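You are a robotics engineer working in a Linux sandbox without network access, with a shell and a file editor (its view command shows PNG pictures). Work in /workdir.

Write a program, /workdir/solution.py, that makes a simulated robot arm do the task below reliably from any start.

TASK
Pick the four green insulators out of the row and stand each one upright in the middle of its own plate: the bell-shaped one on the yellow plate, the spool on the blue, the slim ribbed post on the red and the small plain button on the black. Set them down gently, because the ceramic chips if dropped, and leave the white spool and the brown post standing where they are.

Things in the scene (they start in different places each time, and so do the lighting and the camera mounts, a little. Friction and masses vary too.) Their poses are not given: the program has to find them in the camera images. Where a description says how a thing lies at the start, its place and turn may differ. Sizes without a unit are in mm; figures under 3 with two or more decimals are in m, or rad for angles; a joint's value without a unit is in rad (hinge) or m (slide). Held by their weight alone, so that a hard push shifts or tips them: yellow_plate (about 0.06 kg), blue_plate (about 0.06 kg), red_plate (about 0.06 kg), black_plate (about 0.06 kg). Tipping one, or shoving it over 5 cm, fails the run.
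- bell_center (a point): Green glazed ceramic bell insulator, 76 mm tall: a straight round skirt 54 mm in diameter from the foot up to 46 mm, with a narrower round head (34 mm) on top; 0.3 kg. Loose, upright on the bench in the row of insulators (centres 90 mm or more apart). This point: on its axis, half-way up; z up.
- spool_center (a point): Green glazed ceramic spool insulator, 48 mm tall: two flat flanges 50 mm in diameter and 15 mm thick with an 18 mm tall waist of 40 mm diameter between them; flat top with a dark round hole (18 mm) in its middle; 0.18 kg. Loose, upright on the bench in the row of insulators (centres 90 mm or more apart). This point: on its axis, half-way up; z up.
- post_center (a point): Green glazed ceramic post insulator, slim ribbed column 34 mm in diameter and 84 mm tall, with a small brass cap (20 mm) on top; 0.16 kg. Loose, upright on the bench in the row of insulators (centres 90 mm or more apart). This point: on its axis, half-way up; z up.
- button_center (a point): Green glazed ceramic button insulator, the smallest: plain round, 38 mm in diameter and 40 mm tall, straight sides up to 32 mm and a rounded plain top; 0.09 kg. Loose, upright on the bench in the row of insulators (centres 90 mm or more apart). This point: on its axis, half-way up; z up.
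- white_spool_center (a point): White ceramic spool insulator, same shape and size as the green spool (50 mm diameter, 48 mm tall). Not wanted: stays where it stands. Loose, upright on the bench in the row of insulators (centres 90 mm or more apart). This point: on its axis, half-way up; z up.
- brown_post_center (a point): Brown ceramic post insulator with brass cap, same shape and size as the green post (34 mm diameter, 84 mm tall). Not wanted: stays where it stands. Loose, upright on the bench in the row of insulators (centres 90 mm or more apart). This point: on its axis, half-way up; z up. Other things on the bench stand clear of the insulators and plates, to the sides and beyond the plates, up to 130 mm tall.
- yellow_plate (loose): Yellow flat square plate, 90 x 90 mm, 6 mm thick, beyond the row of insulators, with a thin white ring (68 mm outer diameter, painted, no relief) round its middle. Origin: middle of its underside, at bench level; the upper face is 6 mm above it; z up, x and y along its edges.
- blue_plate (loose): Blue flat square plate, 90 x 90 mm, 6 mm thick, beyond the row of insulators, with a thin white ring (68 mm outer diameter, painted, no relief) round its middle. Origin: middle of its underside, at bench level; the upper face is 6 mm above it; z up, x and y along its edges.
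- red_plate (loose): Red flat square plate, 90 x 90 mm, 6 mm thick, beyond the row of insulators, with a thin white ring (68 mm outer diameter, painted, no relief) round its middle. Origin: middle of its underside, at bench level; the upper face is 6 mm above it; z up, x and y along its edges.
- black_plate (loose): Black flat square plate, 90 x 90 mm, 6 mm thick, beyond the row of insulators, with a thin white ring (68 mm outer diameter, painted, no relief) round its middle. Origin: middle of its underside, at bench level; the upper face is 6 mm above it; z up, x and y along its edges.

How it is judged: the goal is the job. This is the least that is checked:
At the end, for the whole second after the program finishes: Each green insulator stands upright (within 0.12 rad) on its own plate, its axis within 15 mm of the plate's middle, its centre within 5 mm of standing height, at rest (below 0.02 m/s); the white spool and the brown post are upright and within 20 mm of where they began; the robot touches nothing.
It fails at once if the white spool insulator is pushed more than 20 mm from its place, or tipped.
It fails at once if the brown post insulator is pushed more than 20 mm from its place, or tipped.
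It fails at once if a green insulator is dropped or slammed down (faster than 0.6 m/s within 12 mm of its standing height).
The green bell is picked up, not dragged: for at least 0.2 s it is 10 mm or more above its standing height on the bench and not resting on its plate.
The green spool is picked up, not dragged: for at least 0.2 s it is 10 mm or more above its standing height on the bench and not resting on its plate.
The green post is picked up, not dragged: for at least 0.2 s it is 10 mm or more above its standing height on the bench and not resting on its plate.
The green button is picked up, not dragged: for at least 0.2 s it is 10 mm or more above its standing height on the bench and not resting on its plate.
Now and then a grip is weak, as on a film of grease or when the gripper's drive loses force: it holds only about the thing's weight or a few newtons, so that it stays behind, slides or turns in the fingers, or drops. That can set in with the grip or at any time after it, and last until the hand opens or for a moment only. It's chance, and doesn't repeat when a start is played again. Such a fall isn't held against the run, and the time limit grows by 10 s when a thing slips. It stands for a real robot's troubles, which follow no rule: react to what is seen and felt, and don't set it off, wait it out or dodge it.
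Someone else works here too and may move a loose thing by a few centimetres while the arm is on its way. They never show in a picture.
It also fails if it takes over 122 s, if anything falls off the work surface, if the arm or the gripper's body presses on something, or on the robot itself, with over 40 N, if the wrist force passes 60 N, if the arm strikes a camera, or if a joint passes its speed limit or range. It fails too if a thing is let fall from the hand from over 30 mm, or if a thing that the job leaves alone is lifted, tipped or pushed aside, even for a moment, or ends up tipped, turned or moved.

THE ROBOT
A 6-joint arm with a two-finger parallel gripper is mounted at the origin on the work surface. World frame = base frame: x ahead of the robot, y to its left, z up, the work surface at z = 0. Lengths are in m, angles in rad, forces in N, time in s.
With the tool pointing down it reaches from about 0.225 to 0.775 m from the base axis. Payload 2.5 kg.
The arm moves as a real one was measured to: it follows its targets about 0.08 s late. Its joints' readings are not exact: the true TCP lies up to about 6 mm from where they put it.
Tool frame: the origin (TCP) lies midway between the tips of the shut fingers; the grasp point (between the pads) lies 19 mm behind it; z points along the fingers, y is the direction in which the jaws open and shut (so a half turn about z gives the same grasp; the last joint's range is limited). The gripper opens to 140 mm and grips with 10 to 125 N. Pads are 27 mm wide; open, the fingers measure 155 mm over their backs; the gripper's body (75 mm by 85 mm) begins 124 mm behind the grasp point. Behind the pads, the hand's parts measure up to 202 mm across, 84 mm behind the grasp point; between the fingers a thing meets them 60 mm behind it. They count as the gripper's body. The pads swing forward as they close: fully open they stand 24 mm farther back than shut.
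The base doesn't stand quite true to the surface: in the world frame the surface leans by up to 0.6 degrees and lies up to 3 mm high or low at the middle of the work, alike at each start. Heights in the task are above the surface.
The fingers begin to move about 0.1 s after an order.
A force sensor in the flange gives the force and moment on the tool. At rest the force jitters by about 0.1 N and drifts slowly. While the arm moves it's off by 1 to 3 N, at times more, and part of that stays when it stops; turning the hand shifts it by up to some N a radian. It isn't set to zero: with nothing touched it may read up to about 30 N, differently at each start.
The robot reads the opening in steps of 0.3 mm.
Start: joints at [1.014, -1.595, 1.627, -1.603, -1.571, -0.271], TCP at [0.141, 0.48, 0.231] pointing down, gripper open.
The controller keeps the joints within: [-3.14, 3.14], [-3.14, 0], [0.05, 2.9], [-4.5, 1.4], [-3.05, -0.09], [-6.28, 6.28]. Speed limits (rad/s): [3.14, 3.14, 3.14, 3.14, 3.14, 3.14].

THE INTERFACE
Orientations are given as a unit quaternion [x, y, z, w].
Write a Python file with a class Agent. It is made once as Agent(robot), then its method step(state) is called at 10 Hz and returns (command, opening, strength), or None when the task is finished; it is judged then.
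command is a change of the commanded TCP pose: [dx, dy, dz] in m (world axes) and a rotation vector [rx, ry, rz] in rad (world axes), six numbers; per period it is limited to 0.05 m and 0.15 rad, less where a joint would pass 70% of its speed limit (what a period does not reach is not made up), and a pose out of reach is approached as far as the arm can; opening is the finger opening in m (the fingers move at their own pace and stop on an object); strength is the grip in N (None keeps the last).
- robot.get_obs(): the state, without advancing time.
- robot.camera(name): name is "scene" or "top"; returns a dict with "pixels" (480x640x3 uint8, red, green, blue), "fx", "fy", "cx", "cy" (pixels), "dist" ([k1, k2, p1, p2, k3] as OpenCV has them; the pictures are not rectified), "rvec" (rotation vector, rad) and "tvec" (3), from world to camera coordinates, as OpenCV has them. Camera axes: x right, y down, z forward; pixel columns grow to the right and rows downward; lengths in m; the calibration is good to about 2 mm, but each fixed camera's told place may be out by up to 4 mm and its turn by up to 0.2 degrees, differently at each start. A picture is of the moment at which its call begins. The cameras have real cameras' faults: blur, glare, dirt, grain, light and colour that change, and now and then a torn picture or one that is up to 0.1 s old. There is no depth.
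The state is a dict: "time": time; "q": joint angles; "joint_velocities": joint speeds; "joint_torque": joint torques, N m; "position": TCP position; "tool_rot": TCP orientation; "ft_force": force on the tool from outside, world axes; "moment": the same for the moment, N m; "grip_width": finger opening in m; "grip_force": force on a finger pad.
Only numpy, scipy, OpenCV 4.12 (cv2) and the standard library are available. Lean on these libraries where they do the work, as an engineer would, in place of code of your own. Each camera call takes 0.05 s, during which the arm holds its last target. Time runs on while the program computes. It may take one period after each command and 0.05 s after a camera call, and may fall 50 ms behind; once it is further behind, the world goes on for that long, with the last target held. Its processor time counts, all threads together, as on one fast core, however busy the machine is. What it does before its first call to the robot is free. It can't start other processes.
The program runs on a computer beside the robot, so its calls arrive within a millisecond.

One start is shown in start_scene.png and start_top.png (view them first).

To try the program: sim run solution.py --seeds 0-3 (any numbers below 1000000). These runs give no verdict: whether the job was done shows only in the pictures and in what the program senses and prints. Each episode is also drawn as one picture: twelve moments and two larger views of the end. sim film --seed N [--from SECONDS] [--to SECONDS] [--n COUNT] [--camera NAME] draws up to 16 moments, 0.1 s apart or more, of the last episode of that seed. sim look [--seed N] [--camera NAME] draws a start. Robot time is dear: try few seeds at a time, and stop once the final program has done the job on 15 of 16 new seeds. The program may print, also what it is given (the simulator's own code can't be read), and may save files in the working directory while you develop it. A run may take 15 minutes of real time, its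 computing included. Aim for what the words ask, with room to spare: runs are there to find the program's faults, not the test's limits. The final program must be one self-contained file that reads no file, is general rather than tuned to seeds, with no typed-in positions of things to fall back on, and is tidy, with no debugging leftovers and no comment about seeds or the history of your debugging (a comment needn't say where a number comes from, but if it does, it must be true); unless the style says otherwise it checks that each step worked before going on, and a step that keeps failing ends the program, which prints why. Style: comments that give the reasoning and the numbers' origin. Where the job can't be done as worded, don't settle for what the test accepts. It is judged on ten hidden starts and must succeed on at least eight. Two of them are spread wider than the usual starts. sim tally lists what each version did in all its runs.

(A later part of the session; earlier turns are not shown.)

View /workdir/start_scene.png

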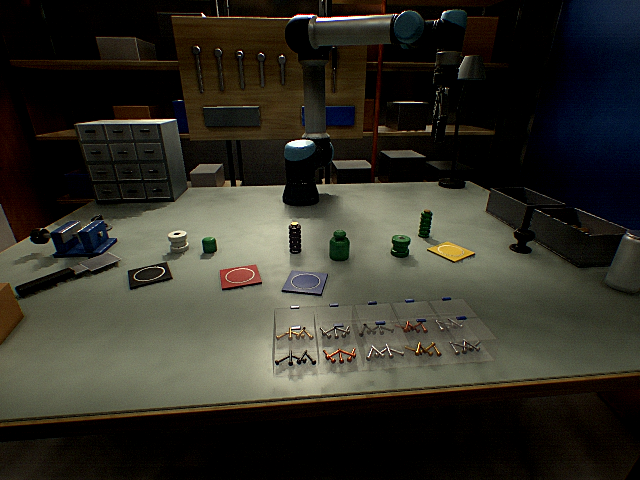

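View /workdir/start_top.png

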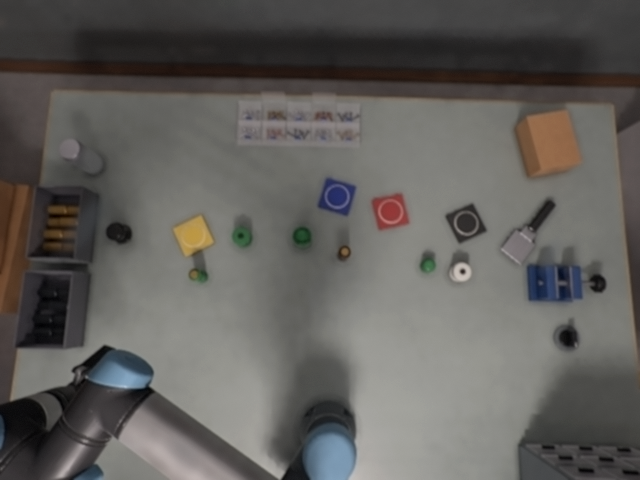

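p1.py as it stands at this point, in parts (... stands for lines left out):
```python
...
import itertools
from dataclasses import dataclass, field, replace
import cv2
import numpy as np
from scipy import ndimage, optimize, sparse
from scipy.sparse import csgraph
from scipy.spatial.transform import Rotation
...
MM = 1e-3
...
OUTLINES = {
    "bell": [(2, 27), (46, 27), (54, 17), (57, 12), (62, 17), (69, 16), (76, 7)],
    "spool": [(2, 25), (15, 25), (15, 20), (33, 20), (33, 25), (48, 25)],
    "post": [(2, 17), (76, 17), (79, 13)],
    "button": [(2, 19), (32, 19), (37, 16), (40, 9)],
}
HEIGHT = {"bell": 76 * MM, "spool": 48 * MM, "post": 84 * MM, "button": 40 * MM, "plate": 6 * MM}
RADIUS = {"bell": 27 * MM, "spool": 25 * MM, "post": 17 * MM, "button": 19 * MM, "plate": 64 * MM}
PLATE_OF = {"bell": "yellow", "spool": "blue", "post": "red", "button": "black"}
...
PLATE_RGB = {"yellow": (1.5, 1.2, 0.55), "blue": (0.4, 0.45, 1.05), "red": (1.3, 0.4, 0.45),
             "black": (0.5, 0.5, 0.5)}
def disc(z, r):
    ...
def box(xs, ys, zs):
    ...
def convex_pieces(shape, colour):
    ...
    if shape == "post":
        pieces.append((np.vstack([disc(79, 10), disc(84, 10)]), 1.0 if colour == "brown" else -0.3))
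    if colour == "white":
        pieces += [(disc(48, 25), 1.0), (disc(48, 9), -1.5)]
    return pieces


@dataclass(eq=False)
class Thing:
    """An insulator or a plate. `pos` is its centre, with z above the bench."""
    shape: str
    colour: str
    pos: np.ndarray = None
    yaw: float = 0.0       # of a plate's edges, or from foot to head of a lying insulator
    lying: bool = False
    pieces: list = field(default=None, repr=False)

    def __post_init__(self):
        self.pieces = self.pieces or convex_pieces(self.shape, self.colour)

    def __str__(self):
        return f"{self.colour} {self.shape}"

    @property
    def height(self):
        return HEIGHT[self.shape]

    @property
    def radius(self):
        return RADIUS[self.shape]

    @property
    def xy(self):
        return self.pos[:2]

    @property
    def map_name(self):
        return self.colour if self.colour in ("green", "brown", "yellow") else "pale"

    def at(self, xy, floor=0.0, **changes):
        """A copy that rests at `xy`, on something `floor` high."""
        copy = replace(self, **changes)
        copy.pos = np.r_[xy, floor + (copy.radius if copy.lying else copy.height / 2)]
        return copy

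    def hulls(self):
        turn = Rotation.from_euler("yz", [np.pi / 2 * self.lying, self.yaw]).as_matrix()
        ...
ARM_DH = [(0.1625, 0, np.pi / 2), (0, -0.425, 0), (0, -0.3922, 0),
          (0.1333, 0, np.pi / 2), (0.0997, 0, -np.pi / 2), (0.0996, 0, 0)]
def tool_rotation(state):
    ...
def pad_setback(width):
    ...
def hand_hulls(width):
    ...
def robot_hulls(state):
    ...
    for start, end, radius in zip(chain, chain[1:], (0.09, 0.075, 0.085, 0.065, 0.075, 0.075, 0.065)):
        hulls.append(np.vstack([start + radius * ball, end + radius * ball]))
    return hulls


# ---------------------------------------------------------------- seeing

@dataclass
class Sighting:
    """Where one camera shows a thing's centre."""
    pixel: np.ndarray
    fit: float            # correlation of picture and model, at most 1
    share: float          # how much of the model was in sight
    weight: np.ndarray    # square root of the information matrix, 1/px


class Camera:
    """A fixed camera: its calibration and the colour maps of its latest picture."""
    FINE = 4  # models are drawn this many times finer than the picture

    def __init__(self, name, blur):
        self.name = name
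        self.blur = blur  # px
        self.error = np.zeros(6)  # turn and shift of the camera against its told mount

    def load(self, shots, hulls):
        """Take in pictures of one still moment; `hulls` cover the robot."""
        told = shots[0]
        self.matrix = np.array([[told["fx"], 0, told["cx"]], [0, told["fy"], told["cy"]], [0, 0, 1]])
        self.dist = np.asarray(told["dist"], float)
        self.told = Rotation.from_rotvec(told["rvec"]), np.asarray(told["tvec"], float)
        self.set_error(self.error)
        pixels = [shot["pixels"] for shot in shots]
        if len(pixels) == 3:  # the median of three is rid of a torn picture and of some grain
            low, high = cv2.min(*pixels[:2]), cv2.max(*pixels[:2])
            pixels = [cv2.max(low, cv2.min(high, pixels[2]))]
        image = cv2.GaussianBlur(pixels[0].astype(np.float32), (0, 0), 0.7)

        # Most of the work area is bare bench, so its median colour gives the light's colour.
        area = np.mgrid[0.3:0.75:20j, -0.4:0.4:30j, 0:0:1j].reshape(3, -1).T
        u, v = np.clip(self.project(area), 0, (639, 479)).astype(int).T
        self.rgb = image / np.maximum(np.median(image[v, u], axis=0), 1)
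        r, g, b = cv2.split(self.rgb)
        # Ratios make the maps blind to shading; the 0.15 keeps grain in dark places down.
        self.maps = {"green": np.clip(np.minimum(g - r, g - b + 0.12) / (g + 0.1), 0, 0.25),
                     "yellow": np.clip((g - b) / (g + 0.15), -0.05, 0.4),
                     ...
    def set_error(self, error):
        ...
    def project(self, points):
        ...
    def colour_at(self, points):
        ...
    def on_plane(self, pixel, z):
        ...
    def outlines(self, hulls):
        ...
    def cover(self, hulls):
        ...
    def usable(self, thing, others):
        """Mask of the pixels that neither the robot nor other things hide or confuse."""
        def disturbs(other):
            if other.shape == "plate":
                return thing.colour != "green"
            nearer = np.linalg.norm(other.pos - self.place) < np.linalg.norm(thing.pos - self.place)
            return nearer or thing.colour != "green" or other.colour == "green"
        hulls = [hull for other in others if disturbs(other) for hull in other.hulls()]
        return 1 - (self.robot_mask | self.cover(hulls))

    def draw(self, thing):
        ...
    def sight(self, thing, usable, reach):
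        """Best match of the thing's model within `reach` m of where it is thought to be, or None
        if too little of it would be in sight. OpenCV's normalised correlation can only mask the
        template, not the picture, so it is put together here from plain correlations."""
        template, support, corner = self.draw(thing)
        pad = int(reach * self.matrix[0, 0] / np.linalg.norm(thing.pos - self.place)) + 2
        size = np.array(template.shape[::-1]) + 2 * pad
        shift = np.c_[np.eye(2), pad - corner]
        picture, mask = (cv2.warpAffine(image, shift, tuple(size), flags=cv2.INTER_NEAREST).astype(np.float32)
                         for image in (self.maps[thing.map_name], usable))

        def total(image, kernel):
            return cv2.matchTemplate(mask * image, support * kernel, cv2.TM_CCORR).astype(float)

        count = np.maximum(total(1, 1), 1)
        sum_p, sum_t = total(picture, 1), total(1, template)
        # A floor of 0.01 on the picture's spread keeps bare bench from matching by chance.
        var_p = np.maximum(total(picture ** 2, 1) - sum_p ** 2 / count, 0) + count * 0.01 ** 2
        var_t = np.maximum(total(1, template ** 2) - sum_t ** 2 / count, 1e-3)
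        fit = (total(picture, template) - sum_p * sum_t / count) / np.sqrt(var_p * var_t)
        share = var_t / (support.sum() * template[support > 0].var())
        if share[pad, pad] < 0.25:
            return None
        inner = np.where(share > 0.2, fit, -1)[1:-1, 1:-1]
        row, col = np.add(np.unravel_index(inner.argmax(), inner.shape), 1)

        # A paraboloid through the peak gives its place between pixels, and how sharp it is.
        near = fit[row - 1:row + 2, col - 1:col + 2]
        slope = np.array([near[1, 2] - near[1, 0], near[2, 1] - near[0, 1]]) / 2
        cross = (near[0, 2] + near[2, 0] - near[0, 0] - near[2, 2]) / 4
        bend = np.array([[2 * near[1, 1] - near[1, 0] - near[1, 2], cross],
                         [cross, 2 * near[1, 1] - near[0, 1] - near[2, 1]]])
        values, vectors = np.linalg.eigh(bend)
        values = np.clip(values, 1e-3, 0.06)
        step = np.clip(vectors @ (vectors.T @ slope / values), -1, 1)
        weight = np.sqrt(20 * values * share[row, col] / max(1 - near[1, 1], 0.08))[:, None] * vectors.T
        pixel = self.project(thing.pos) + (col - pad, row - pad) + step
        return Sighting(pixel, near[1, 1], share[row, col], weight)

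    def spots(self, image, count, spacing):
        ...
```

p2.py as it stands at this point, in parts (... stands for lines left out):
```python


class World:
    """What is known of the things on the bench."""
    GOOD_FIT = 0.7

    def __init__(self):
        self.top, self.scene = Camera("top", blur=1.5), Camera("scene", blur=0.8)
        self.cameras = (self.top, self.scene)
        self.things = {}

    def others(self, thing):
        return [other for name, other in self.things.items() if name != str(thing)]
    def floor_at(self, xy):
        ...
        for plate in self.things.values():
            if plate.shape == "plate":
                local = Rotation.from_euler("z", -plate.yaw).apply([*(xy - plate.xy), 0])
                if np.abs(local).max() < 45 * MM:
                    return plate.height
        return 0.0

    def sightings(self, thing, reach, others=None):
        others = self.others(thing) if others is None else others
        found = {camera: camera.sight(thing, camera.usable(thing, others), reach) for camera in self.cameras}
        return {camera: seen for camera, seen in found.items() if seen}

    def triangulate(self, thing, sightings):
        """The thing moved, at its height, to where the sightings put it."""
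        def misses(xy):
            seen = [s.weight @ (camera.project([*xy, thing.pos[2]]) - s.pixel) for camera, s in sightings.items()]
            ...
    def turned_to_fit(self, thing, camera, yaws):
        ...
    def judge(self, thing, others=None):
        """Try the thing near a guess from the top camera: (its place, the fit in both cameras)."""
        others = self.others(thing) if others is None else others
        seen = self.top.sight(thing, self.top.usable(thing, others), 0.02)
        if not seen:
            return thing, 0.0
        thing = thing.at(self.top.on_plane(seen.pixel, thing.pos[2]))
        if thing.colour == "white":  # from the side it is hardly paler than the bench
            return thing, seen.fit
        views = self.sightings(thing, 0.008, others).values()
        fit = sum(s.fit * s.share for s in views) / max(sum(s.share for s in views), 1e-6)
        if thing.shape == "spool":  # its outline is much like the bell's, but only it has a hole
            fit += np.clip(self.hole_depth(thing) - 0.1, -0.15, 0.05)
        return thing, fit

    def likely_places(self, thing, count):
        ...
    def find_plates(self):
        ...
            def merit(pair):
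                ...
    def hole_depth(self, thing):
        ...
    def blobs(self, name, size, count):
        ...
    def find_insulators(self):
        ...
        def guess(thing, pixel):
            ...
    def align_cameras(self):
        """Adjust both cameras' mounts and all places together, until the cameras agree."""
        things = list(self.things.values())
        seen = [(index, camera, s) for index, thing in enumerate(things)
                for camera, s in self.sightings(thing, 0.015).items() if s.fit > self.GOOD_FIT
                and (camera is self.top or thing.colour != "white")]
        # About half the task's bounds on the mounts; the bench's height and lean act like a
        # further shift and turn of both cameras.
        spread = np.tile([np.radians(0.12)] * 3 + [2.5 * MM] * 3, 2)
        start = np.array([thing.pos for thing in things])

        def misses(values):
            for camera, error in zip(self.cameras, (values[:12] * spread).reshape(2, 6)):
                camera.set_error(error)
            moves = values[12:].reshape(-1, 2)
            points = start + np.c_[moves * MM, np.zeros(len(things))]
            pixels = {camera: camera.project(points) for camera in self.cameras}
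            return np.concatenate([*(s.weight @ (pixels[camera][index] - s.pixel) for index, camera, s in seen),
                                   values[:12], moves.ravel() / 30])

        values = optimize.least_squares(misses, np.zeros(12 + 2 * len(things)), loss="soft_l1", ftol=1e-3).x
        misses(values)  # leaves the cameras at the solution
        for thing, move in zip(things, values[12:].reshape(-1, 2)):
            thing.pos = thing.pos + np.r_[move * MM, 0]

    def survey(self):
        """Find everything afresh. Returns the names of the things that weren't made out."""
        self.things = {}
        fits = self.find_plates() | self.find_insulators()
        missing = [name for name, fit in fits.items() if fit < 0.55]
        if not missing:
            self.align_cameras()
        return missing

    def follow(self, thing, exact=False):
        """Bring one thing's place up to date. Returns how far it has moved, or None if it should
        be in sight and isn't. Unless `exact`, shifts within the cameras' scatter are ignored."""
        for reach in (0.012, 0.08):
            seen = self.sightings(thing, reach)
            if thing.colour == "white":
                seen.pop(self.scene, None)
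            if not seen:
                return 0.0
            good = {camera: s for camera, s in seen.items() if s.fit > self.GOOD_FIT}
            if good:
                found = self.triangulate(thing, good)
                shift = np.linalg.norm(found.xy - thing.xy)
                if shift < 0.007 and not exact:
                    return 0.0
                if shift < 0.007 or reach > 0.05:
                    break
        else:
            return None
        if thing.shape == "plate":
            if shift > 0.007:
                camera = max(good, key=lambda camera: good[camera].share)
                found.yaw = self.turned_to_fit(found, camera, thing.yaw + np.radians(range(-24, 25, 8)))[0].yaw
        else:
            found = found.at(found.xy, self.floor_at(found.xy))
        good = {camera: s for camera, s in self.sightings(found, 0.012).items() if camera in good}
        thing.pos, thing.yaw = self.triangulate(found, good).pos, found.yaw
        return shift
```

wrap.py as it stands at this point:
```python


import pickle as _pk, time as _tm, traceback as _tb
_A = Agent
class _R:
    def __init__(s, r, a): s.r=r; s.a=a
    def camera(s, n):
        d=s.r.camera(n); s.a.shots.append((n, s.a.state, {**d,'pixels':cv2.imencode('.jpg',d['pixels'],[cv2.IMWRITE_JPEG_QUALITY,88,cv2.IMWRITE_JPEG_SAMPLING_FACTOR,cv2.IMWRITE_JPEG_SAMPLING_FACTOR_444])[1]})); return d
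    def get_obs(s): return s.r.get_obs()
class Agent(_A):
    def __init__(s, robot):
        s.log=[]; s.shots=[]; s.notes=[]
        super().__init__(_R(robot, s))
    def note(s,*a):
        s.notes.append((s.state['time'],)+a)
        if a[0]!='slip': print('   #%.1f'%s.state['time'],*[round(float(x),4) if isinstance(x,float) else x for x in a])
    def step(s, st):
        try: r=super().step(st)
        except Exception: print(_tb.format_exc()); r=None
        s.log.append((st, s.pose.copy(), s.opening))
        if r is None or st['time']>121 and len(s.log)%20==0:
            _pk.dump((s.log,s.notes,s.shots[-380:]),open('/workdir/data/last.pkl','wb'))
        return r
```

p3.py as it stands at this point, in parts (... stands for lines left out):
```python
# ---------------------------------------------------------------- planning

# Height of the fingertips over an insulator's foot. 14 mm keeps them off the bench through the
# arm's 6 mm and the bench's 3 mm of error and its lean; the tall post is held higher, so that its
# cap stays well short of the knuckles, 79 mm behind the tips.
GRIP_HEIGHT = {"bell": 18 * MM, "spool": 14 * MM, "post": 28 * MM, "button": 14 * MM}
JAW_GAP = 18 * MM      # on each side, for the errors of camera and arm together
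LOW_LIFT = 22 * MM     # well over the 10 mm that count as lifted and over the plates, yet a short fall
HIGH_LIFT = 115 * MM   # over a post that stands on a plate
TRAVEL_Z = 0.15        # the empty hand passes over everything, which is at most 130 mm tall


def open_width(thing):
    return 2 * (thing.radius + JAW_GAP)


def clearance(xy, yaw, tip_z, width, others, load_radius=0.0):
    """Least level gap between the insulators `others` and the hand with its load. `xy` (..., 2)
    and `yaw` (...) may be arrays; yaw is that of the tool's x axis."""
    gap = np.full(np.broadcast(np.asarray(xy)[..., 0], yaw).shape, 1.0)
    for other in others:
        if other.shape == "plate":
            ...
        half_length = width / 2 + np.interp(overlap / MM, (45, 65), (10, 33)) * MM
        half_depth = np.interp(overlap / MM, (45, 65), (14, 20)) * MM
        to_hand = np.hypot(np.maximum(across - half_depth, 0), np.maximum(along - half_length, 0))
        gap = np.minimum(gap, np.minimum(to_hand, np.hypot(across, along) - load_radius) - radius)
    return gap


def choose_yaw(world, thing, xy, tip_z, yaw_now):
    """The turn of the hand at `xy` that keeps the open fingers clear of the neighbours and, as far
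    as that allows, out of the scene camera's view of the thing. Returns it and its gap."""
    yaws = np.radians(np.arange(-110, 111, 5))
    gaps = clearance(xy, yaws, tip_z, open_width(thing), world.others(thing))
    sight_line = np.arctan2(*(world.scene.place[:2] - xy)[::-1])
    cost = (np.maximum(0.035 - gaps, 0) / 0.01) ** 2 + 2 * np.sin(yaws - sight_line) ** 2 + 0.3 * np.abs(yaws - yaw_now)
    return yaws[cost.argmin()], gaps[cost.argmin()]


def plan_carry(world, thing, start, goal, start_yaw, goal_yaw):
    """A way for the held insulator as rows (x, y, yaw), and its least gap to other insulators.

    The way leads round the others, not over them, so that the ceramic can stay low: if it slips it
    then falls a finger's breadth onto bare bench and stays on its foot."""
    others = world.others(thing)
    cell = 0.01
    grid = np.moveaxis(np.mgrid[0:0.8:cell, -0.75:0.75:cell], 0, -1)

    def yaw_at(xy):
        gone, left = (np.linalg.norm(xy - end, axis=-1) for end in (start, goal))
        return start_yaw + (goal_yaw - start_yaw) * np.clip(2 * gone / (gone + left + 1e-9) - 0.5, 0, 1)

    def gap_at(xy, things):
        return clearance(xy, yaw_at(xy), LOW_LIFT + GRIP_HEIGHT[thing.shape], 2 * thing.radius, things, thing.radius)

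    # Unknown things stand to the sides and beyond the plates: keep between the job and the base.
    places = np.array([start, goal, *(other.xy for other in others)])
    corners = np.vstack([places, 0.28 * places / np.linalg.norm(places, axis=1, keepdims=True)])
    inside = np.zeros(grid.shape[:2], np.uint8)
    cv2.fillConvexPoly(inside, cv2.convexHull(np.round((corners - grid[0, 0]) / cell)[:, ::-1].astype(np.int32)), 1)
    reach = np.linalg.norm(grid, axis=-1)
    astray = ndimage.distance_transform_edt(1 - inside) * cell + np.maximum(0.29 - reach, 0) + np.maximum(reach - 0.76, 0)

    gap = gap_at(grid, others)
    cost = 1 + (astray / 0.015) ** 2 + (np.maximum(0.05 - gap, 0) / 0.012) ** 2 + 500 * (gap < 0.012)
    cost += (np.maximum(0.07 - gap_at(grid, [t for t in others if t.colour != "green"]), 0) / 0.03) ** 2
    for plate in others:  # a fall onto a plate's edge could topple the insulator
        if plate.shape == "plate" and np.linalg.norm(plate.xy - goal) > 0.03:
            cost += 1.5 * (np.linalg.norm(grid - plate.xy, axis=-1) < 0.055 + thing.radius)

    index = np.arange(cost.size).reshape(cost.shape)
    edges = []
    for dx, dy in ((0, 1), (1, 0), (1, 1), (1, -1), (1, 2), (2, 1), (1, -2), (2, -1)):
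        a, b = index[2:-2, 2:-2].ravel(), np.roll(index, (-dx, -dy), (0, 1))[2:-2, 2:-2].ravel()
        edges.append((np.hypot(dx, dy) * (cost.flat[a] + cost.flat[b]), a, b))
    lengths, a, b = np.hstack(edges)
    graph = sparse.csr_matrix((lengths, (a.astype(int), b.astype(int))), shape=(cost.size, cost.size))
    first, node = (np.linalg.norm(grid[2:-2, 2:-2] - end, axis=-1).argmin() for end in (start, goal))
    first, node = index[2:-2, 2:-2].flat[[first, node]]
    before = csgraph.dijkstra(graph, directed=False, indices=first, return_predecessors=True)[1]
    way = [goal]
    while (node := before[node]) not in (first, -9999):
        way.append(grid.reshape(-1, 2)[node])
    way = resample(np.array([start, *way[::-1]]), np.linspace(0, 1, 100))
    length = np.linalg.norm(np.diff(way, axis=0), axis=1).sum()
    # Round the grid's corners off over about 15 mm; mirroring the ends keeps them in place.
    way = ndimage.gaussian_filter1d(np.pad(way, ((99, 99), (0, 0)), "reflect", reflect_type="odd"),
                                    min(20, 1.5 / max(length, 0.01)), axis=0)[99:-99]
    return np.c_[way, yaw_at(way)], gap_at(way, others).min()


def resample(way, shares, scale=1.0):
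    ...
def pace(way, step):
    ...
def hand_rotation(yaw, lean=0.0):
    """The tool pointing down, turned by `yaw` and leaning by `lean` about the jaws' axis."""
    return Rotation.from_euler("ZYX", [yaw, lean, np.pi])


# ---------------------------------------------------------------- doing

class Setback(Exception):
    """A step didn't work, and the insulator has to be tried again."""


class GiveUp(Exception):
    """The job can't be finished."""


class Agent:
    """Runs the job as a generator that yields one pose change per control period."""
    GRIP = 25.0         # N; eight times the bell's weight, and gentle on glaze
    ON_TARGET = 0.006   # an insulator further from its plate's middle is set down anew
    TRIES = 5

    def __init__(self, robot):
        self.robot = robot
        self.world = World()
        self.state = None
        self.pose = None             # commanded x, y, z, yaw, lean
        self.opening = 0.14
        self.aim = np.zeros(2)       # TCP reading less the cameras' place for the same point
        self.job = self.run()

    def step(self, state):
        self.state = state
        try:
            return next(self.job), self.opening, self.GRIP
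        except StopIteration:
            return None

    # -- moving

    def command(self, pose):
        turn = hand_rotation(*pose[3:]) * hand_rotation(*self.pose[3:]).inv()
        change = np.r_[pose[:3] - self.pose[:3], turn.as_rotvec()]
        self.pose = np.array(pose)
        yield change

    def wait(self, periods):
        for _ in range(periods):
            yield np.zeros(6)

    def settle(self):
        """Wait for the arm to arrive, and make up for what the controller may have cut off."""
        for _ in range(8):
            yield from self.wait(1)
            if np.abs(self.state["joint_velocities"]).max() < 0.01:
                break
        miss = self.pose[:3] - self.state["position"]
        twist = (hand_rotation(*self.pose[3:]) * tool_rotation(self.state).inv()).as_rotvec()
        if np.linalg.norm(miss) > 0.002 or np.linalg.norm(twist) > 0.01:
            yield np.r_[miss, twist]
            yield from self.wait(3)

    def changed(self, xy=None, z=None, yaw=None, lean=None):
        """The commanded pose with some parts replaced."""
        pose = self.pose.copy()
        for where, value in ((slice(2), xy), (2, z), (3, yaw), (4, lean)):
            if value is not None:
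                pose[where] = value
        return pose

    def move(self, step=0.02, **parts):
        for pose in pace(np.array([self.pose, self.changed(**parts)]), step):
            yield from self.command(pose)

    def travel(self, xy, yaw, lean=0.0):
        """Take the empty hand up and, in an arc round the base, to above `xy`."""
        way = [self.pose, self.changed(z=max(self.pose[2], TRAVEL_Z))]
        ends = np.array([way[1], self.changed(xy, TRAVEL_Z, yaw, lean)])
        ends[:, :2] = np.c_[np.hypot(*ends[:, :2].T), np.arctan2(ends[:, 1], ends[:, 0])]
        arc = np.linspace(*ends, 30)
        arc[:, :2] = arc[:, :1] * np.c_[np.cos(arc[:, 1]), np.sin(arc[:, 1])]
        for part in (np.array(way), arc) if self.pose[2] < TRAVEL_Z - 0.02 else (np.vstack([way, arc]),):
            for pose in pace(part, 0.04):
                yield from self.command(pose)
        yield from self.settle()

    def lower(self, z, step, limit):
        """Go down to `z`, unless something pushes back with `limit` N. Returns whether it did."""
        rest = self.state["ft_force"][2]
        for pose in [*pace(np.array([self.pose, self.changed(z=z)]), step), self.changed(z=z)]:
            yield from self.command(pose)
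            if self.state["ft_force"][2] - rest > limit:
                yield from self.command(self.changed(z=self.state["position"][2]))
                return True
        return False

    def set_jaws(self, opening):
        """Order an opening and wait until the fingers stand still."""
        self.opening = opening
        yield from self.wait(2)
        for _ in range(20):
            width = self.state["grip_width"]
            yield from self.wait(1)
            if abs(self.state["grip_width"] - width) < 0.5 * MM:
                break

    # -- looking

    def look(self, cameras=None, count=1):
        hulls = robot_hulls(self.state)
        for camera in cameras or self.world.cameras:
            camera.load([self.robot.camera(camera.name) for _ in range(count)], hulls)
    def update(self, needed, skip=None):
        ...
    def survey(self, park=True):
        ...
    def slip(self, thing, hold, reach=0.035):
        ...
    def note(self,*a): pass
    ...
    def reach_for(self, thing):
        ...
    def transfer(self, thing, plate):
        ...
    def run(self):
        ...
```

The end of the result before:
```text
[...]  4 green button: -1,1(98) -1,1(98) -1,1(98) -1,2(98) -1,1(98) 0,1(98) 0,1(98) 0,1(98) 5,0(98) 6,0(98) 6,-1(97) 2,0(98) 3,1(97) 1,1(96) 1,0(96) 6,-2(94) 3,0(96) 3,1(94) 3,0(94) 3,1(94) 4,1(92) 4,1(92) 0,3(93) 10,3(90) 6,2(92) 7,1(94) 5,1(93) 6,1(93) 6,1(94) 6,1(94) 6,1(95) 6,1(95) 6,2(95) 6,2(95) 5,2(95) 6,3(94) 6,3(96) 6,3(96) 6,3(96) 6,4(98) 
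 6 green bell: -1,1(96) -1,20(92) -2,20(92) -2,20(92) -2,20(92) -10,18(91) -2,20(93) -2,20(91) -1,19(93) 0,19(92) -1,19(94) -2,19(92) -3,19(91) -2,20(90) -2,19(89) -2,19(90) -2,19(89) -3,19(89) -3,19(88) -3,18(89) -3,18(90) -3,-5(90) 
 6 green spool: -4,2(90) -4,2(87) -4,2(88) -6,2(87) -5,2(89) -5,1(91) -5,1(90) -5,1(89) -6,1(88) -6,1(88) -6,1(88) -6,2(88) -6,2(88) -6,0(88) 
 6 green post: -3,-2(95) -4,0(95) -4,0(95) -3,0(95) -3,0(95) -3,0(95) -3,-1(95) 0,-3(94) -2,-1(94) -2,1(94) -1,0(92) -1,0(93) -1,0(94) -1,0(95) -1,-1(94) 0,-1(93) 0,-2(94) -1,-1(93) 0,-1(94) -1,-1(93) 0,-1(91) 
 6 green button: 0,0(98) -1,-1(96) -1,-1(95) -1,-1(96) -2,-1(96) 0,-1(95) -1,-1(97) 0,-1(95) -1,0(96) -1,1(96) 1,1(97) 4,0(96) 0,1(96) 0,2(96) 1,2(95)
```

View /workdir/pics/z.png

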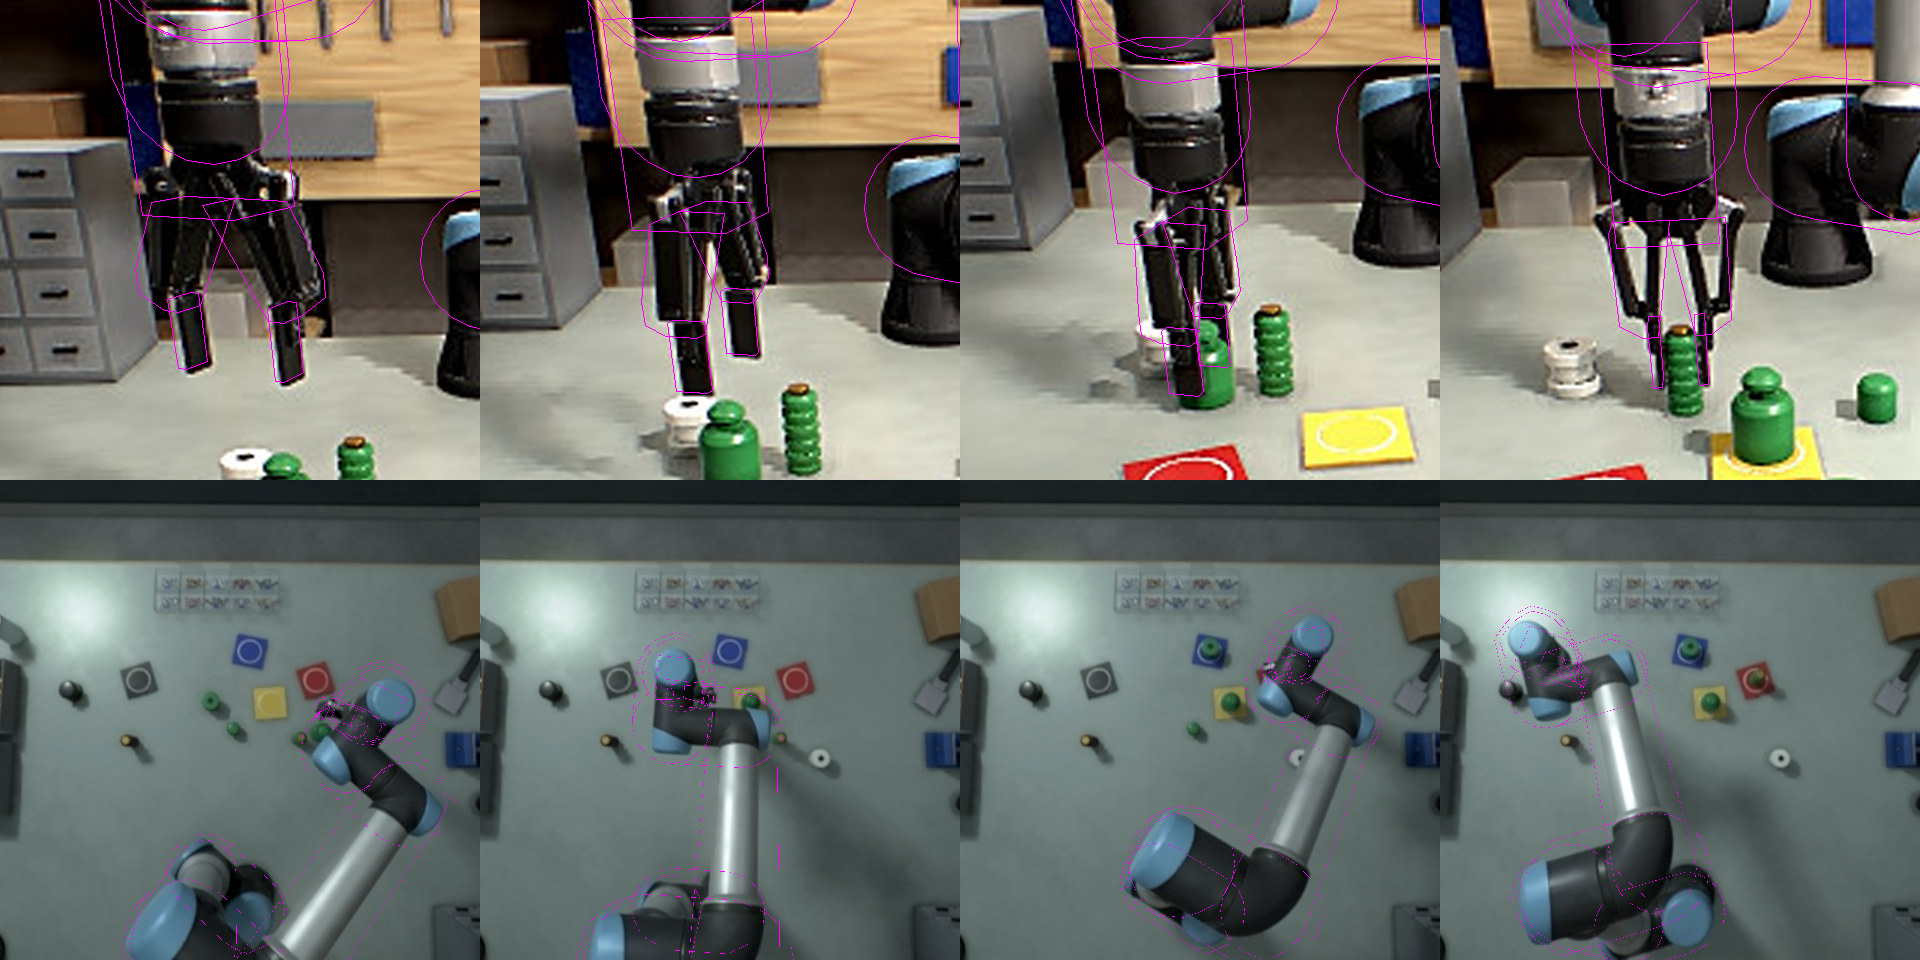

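```bash
cd /workdir; python3 - <<'E'
a=open('p1.py').read()
a=a.replace('''        if share[pad, pad] < 0.25:
            return None
        inner = np.where(share > 0.2, fit, -1)[1:-1, 1:-1]
        row, col = np.add(np.unravel_index(inner.argmax(), inner.shape), 1)
''','''        # A glimpse is enough to confirm a thing at its place, but not to find it somewhere else.
        away = np.hypot(*(np.indices(share.shape) - pad))
        inner = np.where(share > np.where(away < 3, 0.25, 0.4), fit, -1)[1:-1, 1:-1]
        if inner.max() == -1 or (share[pad, pad] < 0.4 and inner.max() < GOOD_FIT):
            return None
        row, col = np.add(np.unravel_index(inner.argmax(), inner.shape), 1)
''')
a=a.replace('''@dataclass
class Sighting''','''GOOD_FIT = 0.7  # things in plain view correlate with their models at 0.8 to 0.98


@dataclass
class Sighting''').replace("seeing\n\nGOOD","seeing\n\nGOOD")
a=a.replace('''        if too little of it would be in sight.''','''        if it is hidden.''').replace('''or None
        if it is hidden. OpenCV's normalised correlation can only mask the
        template, not the picture, so it is put together here from plain correlations."""''','''or None
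        if it is hidden. OpenCV's normalised correlation can only mask the template, not the
        picture, so it is put together here from plain correlations."""''')
a=a.replace('''    def at(self, xy''','''    @property
    def foot(self):
        """Height of what it rests on."""
        return self.pos[2] - (self.radius if self.lying else self.height / 2)

    def at(self, xy''')
a=a.replace('''        hulls = [hull for other in others if disturbs(other) for hull in other.hulls()]
''','''        centres = self.project([each.pos for each in (thing, *others)])
        near = np.linalg.norm(centres[1:] - centres[0], axis=1) < 130  # px; the rest can't matter
        hulls = [hull for other in itertools.compress(others, near) if disturbs(other) for hull in other.hulls()]
''')
open('p1.py','w').write(a)

b=open('p2.py').read()
b=b.replace('''    GOOD_FIT = 0.7

''','''
''').replace("self.GOOD_FIT","GOOD_FIT").replace('''bench."""

    def __init__''','''bench."""

    def __init__''')
b=b.replace('''    def sightings(self, thing, reach, others=None):
        others = self.others(thing) if others is None else others
        found = {camera: camera.sight(thing, camera.usable(thing, others), reach) for camera in self.cameras}
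''','''    def sightings(self, thing, reach, others=None, cameras=None):
        others = self.others(thing) if others is None else others
        cameras = [camera for camera in cameras or self.cameras  # from the side, white is much like bench
                   if camera is self.top or thing.colour != "white"]
        found = {camera: camera.sight(thing, camera.usable(thing, others), reach) for camera in cameras}
''')
b=b.replace('''        if thing.colour == "white":  # from the side it is hardly paler than the bench
            return thing, seen.fit
''','')
b=b.replace('''thing = thing.at(self.top.on_plane(seen.pixel, thing.pos[2]))''','''thing = thing.at(self.top.on_plane(seen.pixel, thing.pos[2]), thing.foot)''')
b=b.replace('''if thing.shape == "spool":  # its''','''if str(thing) == "green spool" and not thing.lying:  # its''').replace("its outline is much like the bell's, but only it has a hole","much like the bell, but for its hole")
b=b.replace(''' if s.fit > GOOD_FIT
                and (camera is self.top or thing.colour != "white")]''',''' if s.fit > GOOD_FIT]''')
b=b[:b.index('    def follow')]+'''    def locate(self, thing, cameras=None):
        """Where the thing is now: (a copy of it there, verdict). The verdict is "same" within the
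        cameras' scatter, "moved", "hidden", or "lost" if it should be in sight and isn't."""
        scatter = 0.015 if thing.colour in ("white", "brown") else 0.007
        for reach in (0.012, 0.08):
            seen = self.sightings(thing, reach, cameras=cameras)
            good = {camera: s for camera, s in seen.items() if s.fit > GOOD_FIT}
            if good:
                found = self.triangulate(thing, good)
                if np.linalg.norm(found.xy - thing.xy) < scatter:
                    return found, "same"
        if not good:
            return thing, "lost" if seen else "hidden"
        if thing.shape == "plate":
            camera = max(good, key=lambda camera: good[camera].share)
            found.yaw = self.turned_to_fit(found, camera, thing.yaw + np.radians(range(-24, 25, 8)))[0].yaw
        elif thing.foot < 0.01:
            found = found.at(found.xy, self.floor_at(found.xy))
        return self.triangulate(found, self.sightings(found, 0.012, cameras=list(good))), "moved"

    def recover(self, thing):
        """Find a green insulator that may have ended up anywhere, standing or lying. Returns
        whether it was made out."""
        places = [self.top.on_plane(pixel, 0.025) for pixel in self.blobs("green", 3, 7)]
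        taken = [other.xy for other in self.others(thing) if other.colour == "green"]
        tried = []
        for xy in [xy for xy in places if np.linalg.norm(taken - xy, axis=1).min() > 0.035][:3]:
            floor = self.floor_at(xy)
            tried.append(self.judge(thing.at(xy, floor, lying=False)))
            lying = max((self.judge(thing.at(xy, floor, lying=True, yaw=yaw)) for yaw in np.radians(range(0, 360, 30))),
                        key=lambda pair: pair[1])[0]
            for yaw in lying.yaw + np.radians(range(-15, 16, 5)):
                candidate, fit = self.judge(replace(lying, yaw=yaw))
                tried.append((candidate, fit - 0.02))  # it has more freedom to fit by chance
        best, fit = max(tried, key=lambda pair: pair[1], default=(thing, 0.0))
        if fit > 0.6:
            thing.pos, thing.yaw, thing.lying = best.pos, best.yaw, best.lying
        return fit > 0.6
'''
b=b.replace('''    def survey(self):
        """Find everything afresh.''','''    def survey(self):
        """Find everything from scratch.''')
open('p2.py','w').write(b)

c=open('p3.py').read()
c=c.replace('''LOW_LIFT = 22 * MM     # well over the 10 mm that count as lifted and over the plates, yet a short fall''','''LOW_LIFT = 20 * MM     # twice what counts as lifted, clear of the plates, yet a short fall''')
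c=c.replace('''def open_width(thing):
    return 2 * (thing.radius + JAW_GAP)


''','')
i=c.index('def choose_yaw'); j=c.index('def plan_carry')
c=c[:i]+'''def choose_yaw(world, thing, xy, floor, yaw_now):
    """The turn of the hand at `xy` that keeps the open fingers clear of the neighbours and, as far
    as that allows, out of the scene camera's view of the thing. Returns it and its gap."""
    yaws = np.radians(np.arange(-110, 111, 5))
    gaps = clearance(xy, yaws, floor + GRIP_HEIGHT[thing.shape], 2 * (thing.radius + JAW_GAP), world.others(thing))
    sight_line = np.arctan2(*(world.scene.place[:2] - xy)[::-1])
    cost = (np.maximum(0.035 - gaps, 0) / 0.01) ** 2 + 2 * np.sin(yaws - sight_line) ** 2 + 0.3 * np.abs(yaws - yaw_now)
    return yaws[cost.argmin()], gaps[cost.argmin()]


'''+c[j:]
c=c.replace('''as rows (x, y, yaw), and its least gap to other insulators.''','''as rows (x, y, lift, yaw, lean).''')
c=c.replace('''onto bare bench and stays on its foot."""''','''onto bare bench and stays on its foot. It rises only where it is
    hemmed in."""''')
c=c.replace('''    return np.c_[way, yaw_at(way)], gap_at(way, others).min()
''','''    tight = ndimage.binary_dilation(gap_at(way, others) < 0.01, iterations=min(99, int(3 / max(length, 0.01))))
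    way = np.c_[way, np.where(tight, HIGH_LIFT, LOW_LIFT), yaw_at(way), np.zeros(len(way))]
    return np.vstack([[*start, LOW_LIFT, start_yaw, 0], way, [*goal, LOW_LIFT, goal_yaw, 0]])
''')
i=c.index('class Agent:')
head=c[:i]
body=c[i:]
mv=body[body.index('    # -- moving'):body.index('    # -- looking')]
open('p3.py','w').write(head+'''@dataclass
class Grasp:
    """How an insulator sits in the shut hand."""
    thing: Thing
    offset: np.ndarray   # its centre less the TCP's reading, in world axes
    width: float         # the opening's reading
    bench_z: float       # the TCP's reading at which it would stand on the bench


class Agent:
    """Runs the job as a generator that yields one pose change per control period."""
    GRIP = 25.0         # N; eight times the weight of the bell, the heaviest
    ON_TARGET = 0.007   # under half of the 15 mm allowed; further off, it is set down anew
    TRIES = 5           # for each insulator

    def __init__(self, robot):
        self.robot = robot
        self.world = World()
        self.state = None
        self.pose = None  # commanded x, y, z, yaw, lean
        self.opening = 0.14
        self.job = self.run()

    def step(self, state):
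        self.state = state
        try:
            return next(self.job), self.opening, self.GRIP
        except StopIteration:
            return None

    def say(self, text):
        print(f"{self.state['time']:5.1f} s  {text}")

'''+mv+'''    def park(self):
        """Take the empty hand near the base and aside, where it hides nothing from the cameras."""
        side = np.copysign(np.radians(55), self.pose[1])
        yield from self.travel(0.3 * np.array([np.cos(side), np.sin(side)]), side)

    def cross_over(self):
        """Park on the other side, for a second view."""
        yield from self.travel(self.pose[:2] * (1, -1), 0.0)
        yield from self.park()

    # -- looking

    def look(self, cameras=None, count=1):
        hulls = robot_hulls(self.state)
        for camera in cameras or self.world.cameras:
            camera.load([self.robot.camera(camera.name) for _ in range(count)], hulls)

    def update(self, wanted, held=None):
        """Look whether somebody has moved anything. Returns whether so, and the verdict on `wanted`."""
        self.look()
        verdicts = {thing: self.world.locate(thing)[1] for thing in self.world.things.values() if thing is not held}
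        doubtful = [thing for thing, verdict in verdicts.items()
                    if verdict == "moved" or (thing is wanted and verdict == "lost")]
        if doubtful:  # one picture may be torn or old
            self.look(count=3)
            for thing in doubtful:
                found, verdicts[thing] = self.world.locate(thing)
                if verdicts[thing] == "moved":
                    self.say(f"the {thing} has moved by {np.linalg.norm(found.xy - thing.xy) / MM:.0f} mm")
                    thing.pos, thing.yaw = found.pos, found.yaw
        return "moved" in verdicts.values(), verdicts.get(wanted)

    def first_survey(self):
        for next_view in (self.park, self.cross_over, None):
            self.look(count=3)
            missing = self.world.survey()
            if not missing:
                return
            if next_view:
                yield from next_view()
        raise GiveUp(f"can't make out the {', the '.join(missing)}")

    def take_stock(self, unsure=None):
        """Measure everything from the parking place; the insulator `unsure` may be anywhere."""
        world = self.world
        for view in (self.park, self.cross_over):
            yield from view()
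            self.look(count=3)
            missing = [unsure] if unsure and not world.recover(unsure) else []
            for thing in sorted(world.things.values(), key=lambda thing: thing.shape == "plate"):
                found, verdict = world.locate(thing)
                thing.pos, thing.yaw = found.pos, found.yaw
                if verdict != "same" and thing.colour == "green" and not world.recover(thing):
                    missing.append(thing)
            if not missing:
                return
        raise GiveUp(f"can't find the {missing[0]} any more")

    def view_of(self, grasp):
        """Where the scene camera shows the held thing against where it should be, as a shift
        sideways and up; None if it is hidden, infinite if it is gone."""
        camera, thing = self.world.scene, grasp.thing
        thing.pos = self.state["position"] + grasp.offset
        seen = self.world.sightings(thing, 0.035, cameras=[camera]).get(camera)
        if seen is None:
            return None
        if seen.fit < 0.6:
            return np.full(3, np.inf)
        sideways = np.cross((0, 0, 1), camera.place - thing.pos)
        axes = np.array([sideways / np.linalg.norm(sideways), (0, 0, 1)])
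        here, *there = camera.project([thing.pos, *(thing.pos + MM * axes)])
        return np.linalg.solve(np.transpose(there - here), seen.pixel - here) @ axes * MM

    def loose(self, grasp):
        """Whether the fingers feel that the grip has given way."""
        return self.state["grip_force"] < 0.7 * self.GRIP or abs(self.state["grip_width"] - grasp.width) > 0.002

    def slipped(self, grasp):
        """Whether a new picture shows the thing out of place in the hand. The arm's error changes
        along the way by up to about 5 mm in height and 10 mm sideways in the picture; a slip
        down to the bench is 20 mm."""
        self.look([self.world.scene])
        shift = self.view_of(grasp)
        return shift is not None and (abs(shift[2]) > 0.009 or np.linalg.norm(shift[:2]) > 0.018)

    # -- handling

    def reach_for(self, thing, trust):
        """Bring the open fingers down round the thing, checking on the way that it is still there.
        Unless there is `trust` in its place, it must be seen from above it."""
        for _ in range(4):
            yaw, gap = choose_yaw(self.world, thing, thing.xy, thing.foot, self.pose[3])
            # Between close neighbours, the room is shared between the fingers' inside and outside.
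            self.opening = 2 * (thing.radius + np.clip((JAW_GAP + gap) / 2, 0.008, JAW_GAP))
            yield from self.travel(thing.xy, yaw)
            moved, verdict = self.update(thing)
            if moved:
                continue
            if verdict != "same" and not trust:
                raise Setback(f"the {thing} can't be seen past the hand")
            blocked = yield from self.lower(thing.foot + thing.height + 0.02, 0.025, 10)
            if not blocked and self.update(thing)[0]:
                continue
            if blocked or (yield from self.lower(thing.foot + GRIP_HEIGHT[thing.shape], 0.008, 7)):
                raise Setback(f"the fingers met something on the way down to the {thing}")
            yield from self.settle()
            if not self.update(thing)[0]:
                return
        raise Setback(f"the {thing} doesn't stay put")

    def grip(self, thing):
        """Shut the fingers on the thing, and note how it sits in them."""
        yield from self.set_jaws(0.0)
        width = self.state["grip_width"]
        if abs(width + 0.0015 - 2 * thing.radius) > 0.0025:  # pressed pads read 1 to 2 mm under the size
            yield from self.let_go(thing)
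            raise Setback(f"the fingers shut to {width / MM:.0f} mm on the {thing}")
        grasp = Grasp(thing, thing.pos - self.state["position"], width, self.pose[2] - thing.foot)
        self.look([self.world.scene])
        shift = self.view_of(grasp)
        if shift is not None and np.linalg.norm(shift) < JAW_GAP:  # the jaws have centred it
            grasp.offset += shift
        return grasp

    def let_go(self, thing):
        yield from self.set_jaws(2 * (thing.radius + 0.012))
        yield from self.move(0.025, z=TRAVEL_Z)

    def check_hold(self, grasp):
        """Stand still and make sure of the hold. If it has failed, put down what is left of it."""
        yield from self.settle()
        if not self.loose(grasp) and not (self.slipped(grasp) and self.slipped(grasp)):
            return
        thing = grasp.thing
        if abs(self.state["grip_width"] - grasp.width) < 0.004:  # still between the pads
            floor_z = grasp.bench_z + self.world.floor_at(self.pose[:2])
            yield from self.lower(floor_z + LOW_LIFT, 0.01, 7)
            yield from self.lower(floor_z - 0.003, 0.002, 5)
        yield from self.let_go(thing)
        thing.pos = thing.at(self.pose[:2]).pos
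        raise Setback(f"the grip on the {thing} gave way")

    def carry(self, grasp, goal, yaw):
        """Take the held thing to `goal`, watching it and what stands near its way. Returns whether
        it got there without a stop. The pace, 0.1 m/s, keeps the distance short that a slipped
        insulator is dragged before the arm stands."""
        thing, world = grasp.thing, self.world
        way = plan_carry(world, thing, self.pose[:2], goal, self.pose[3], yaw) + (0, 0, grasp.bench_z, 0, 0)
        for pose in pace(np.vstack([self.pose, way[1:]]), 0.015):
            yield from self.command(pose)
            if self.loose(grasp) or self.slipped(grasp):
                yield from self.command(self.changed(self.state["position"][:2]))
                return False
            near = [other for other in world.others(thing)
                    if other.shape != "plate" and np.linalg.norm(other.xy - pose[:2]) < 0.14]
            for other in near:
                found, verdict = world.locate(other, [world.scene])
                if verdict == "moved" and np.linalg.norm(found.xy - other.xy) > 0.015:
                    yield from self.settle()
                    if self.update(None, held=thing)[0]:
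                        return False
        return True

    def bring_over(self, grasp, plate, trust):
        """Carry the held thing to above the plate's middle, wherever that is by then."""
        for _ in range(10):
            yaw, _ = choose_yaw(self.world, grasp.thing, plate.xy, plate.height, self.pose[3])
            arrived = yield from self.carry(grasp, plate.xy, yaw)
            yield from self.check_hold(grasp)
            if not arrived:
                continue
            moved, verdict = self.update(plate, held=grasp.thing)
            if not moved and (verdict == "same" or trust):
                return
            if not moved:  # glare or other things hide it from the side: uncover it for the top camera
                yield from self.carry(grasp, 0.32 * plate.xy / np.linalg.norm(plate.xy), yaw)
                yield from self.check_hold(grasp)
                trust = self.update(plate, held=grasp.thing)[1] in ("same", "moved")
        raise GiveUp(f"can't get the {grasp.thing} over the {plate}")

    def set_down(self, grasp, plate):
        """Lower the thing until it is felt to stand. Its height is then known, so that the scene
        camera can tell its place in both directions, and a miss is put right before letting go."""
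        thing, world = grasp.thing, self.world
        shift = self.view_of(grasp)
        if shift is not None and np.linalg.norm(shift) < 0.025:
            yield from self.move(0.005, xy=plate.xy - grasp.offset[:2] - shift[:2])
            yield from self.settle()
        for last in (False, True):
            # 10 mm/s, to 8 mm below the expected height, which the bench's lean makes uncertain.
            touched = yield from self.lower(grasp.bench_z + plate.height - 0.008, 0.001, 5)
            thing.pos = thing.at(plate.xy, plate.height).pos
            if last or not touched or self.loose(grasp):
                break
            self.look([world.scene], count=3)
            miss = world.locate(thing, [world.scene])[0].xy - plate.xy
            if not 0.004 < np.linalg.norm(miss) < 0.02:
                break
            yield from self.move(0.004, z=self.pose[2] + 0.005)
            yield from self.move(0.005, xy=self.pose[:2] - miss)
            yield from self.settle()
        yield from self.let_go(thing)

    def transfer(self, thing, plate, trust):
        yield from self.reach_for(thing, trust)
        grasp = yield from self.grip(thing)
        yield from self.move(0.008, z=grasp.bench_z + LOW_LIFT + thing.foot)
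        yield from self.check_hold(grasp)
        yield from self.bring_over(grasp, plate, trust=False)
        yield from self.set_down(grasp, plate)
        self.look(count=3)
        found, verdict = self.world.locate(thing)
        thing.pos = found.pos
        if verdict == "lost" or np.linalg.norm(thing.xy - plate.xy) > 0.015:
            raise Setback(f"the {thing} doesn't stand where it was put")
        self.say(f"the {thing} is on the {plate}")

    # -- the job

    def plate_of(self, thing):
        return self.world.things[f"{PLATE_OF[thing.shape]} plate"]

    def miss(self, thing):
        return np.inf if thing.lying else np.linalg.norm(thing.xy - self.plate_of(thing).xy)

    def bother(self, thing):
        """For choosing the next insulator: room for the fingers counts first, then a short way."""
        plate = self.plate_of(thing)
        room = min(choose_yaw(self.world, thing, xy, floor, self.pose[3])[1]
                   for xy, floor in ((thing.xy, thing.foot), (plate.xy, plate.height)))
        return 100 * max(0.03 - room, 0) + np.linalg.norm(thing.xy - self.pose[:2])

    def work(self):
        yield from self.first_survey()
        greens = [thing for thing in self.world.things.values() if thing.colour == "green"]
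        tries = dict.fromkeys(greens, 0)
        todo = list(greens)
        while todo:
            thing = min(todo, key=self.bother)
            if tries[thing] == self.TRIES:
                raise GiveUp(f"the {thing} isn't on its plate after {self.TRIES} tries")
            tries[thing] += 1
            try:
                if thing.lying:
                    raise GiveUp(f"the {thing} has fallen over")
                yield from self.transfer(thing, self.plate_of(thing), trust=tries[thing] > 1)
                todo.remove(thing)
            except Setback as setback:
                self.say(setback)
                yield from self.take_stock(unsure=thing)
            if not todo:
                yield from self.take_stock()
                # A second go takes about 15 s of the 122 s; when they run short, only a real miss gets one.
                limit = self.ON_TARGET if self.state["time"] < 90 else 0.013
                todo = sorted((t for t in greens if self.miss(t) > limit), key=self.miss)[-1:]
        self.say("done; off the plates' middles: " + ", ".join(f"{t.shape} {self.miss(t) / MM:.1f} mm" for t in greens))

    def run(self):
        yaw, lean, _ = tool_rotation(self.state).as_euler("ZYX")
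        self.pose = np.r_[self.state["position"], yaw, lean]
        try:
            yield from self.work()
        except GiveUp as reason:
            self.say(f"stopped: {reason}")
''')
w=open('wrap.py').read()
w=w.replace("    def step(s, st):","""    def view_of(s,g):
        r=super().view_of(g)
        s.note('slip',str(g.thing),None if r is None else (r*1e3).round(1)); return r
    def lower(s,z,step,limit):
        r=yield from super().lower(z,step,limit)
        if step<0.003: s.note('low',r,round((s.state['position'][2]-z)*1e3,1))
        return r
    def carry(s,g,goal,yaw):
        r=yield from super().carry(g,goal,yaw)
        if not r: s.note('carry stopped',s.state['grip_force'],[n[3] for n in s.notes[-2:] if n[1]=='slip'])
        return r
    def update(s,w,held=None):
        r=super().update(w,held)
        if w and r[1]!='same': s.note('update',str(w),r)
        return r
    def step(s, st):""")
open('wrap.py','w').write(w)
E
cat > go.sh <<'E'
cat p1.py p2.py p3.py > core.py; cat core.py wrap.py $EXTRA > dev.py
for s in "$@"; do sim run dev.py --seeds $s | grep -v -E "^1 run|printed:"; mv data/last.pkl data/r$s.pkl; done
E
time bash go.sh 2 5 8 11
```

```text
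seed 2: ran (64.4 s, 1.1 s of it while the program computed)
  peaks (forces smoothed over 0.04 s; joint_speed as a share of its limit): {'wrist_N': 9.1, 'joint_speed': 0.37}; upsets: ['bell was moved 19 mm at 3.8 s']
      4.2 s  the green bell has moved by 18 mm
       #14.3 low True 8.8
     15.7 s  the green post is on the red plate
       #30.2 low True 7.1
     31.7 s  the green spool is on the blue plate
       #43.0 low True 7.7
     44.4 s  the green bell is on the yellow plate
       #58.6 low True 6.8
     60.1 s  the green button is on the black plate
     62.7 s  done; off the plates' middles: button 1.4 mm, post 0.9 mm, bell 1.9 mm, spool 3.6 mm
seed 2 drawn, picture: /workdir/pics/film_18_2.png
seed 5: ran (66.04 s, 1.34 s of it while the program computed)
  peaks (forces smoothed over 0.04 s; joint_speed as a share of its limit): {'wrist_N': 11.55, 'joint_speed': 0.34}
       #14.2 low True 7.6
     15.6 s  the green button is on the black plate
       #22.4 low False 0.1
     23.7 s  the grip on the green spool gave way
       #36.4 low True 8.0
     37.8 s  the green spool is on the blue plate
       #48.9 low True 8.8
     50.2 s  the green post is on the red plate
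       #60.4 low True 7.8
     61.9 s  the green bell is on the yellow plate
     64.4 s  done; off the plates' middles: button 2.7 mm, spool 1.9 mm, post 0.3 mm, bell 2.6 mm
seed 5 drawn, picture: /workdir/pics/film_19_5.png
seed 8: ran (81.76 s, 1.41 s of it while the program computed)
  peaks (forces smoothed over 0.04 s; joint_speed as a share of its limit): {'wrist_N': 9.1, 'joint_speed': 0.29}; upsets: ['bell was moved 16 mm at 23.8 s']
       #8.7 low False 0.1
     10.0 s  the grip on the green post gave way
     24.9 s  the green spool has moved by 11 mm
     24.9 s  the green bell has moved by 15 mm
       #24.9 carry stopped 24.6009 [array([-0.8,  3.3,  0.1]), array([-1.7,  6.6,  1.3])]
     27.9 s  the green spool has moved by 11 mm
       #31.0 low True 9.3
     32.3 s  the green post is on the red plate
       #48.5 low True 6.8
     49.9 s  the green bell is on the yellow plate
       #60.2 low True 8.8
     61.7 s  the green button is on the black plate
       #76.2 low True 7.0
     77.7 s  the green spool is on the blue plate
     80.2 s  done; off the plates' middles: button 0.8 mm, post 2.6 mm, spool 0.6 mm, bell 2.3 mm
seed 8 drawn, picture: /workdir/pics/film_20_8.png
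seed 11: ran (69.35 s, 0.8 s of it while the program computed)
  peaks (forces smoothed over 0.04 s; joint_speed as a share of its limit): {'wrist_N': 13.55, 'joint_speed': 0.3}
       #17.1 low True 8.8
     18.5 s  the green post is on the red plate
       #27.4 low True 8.2
     28.9 s  the green button is on the black plate
       #36.0 update blue plate (False, 'lost')
       #45.3 update blue plate (False, 'lost')
       #47.9 low True 8.3
     49.4 s  the green spool is on the blue plate
       #63.8 low True 6.8
     65.3 s  the green bell is on the yellow plate
     67.7 s  done; off the plates' middles: button 2.5 mm, bell 1.6 mm, spool 1.8 mm, post 2.7 mm
seed 11 drawn, picture: /workdir/pics/film_21_11.png

real	9m57.396s
user	0m0.139s
sys	0m0.022s
```

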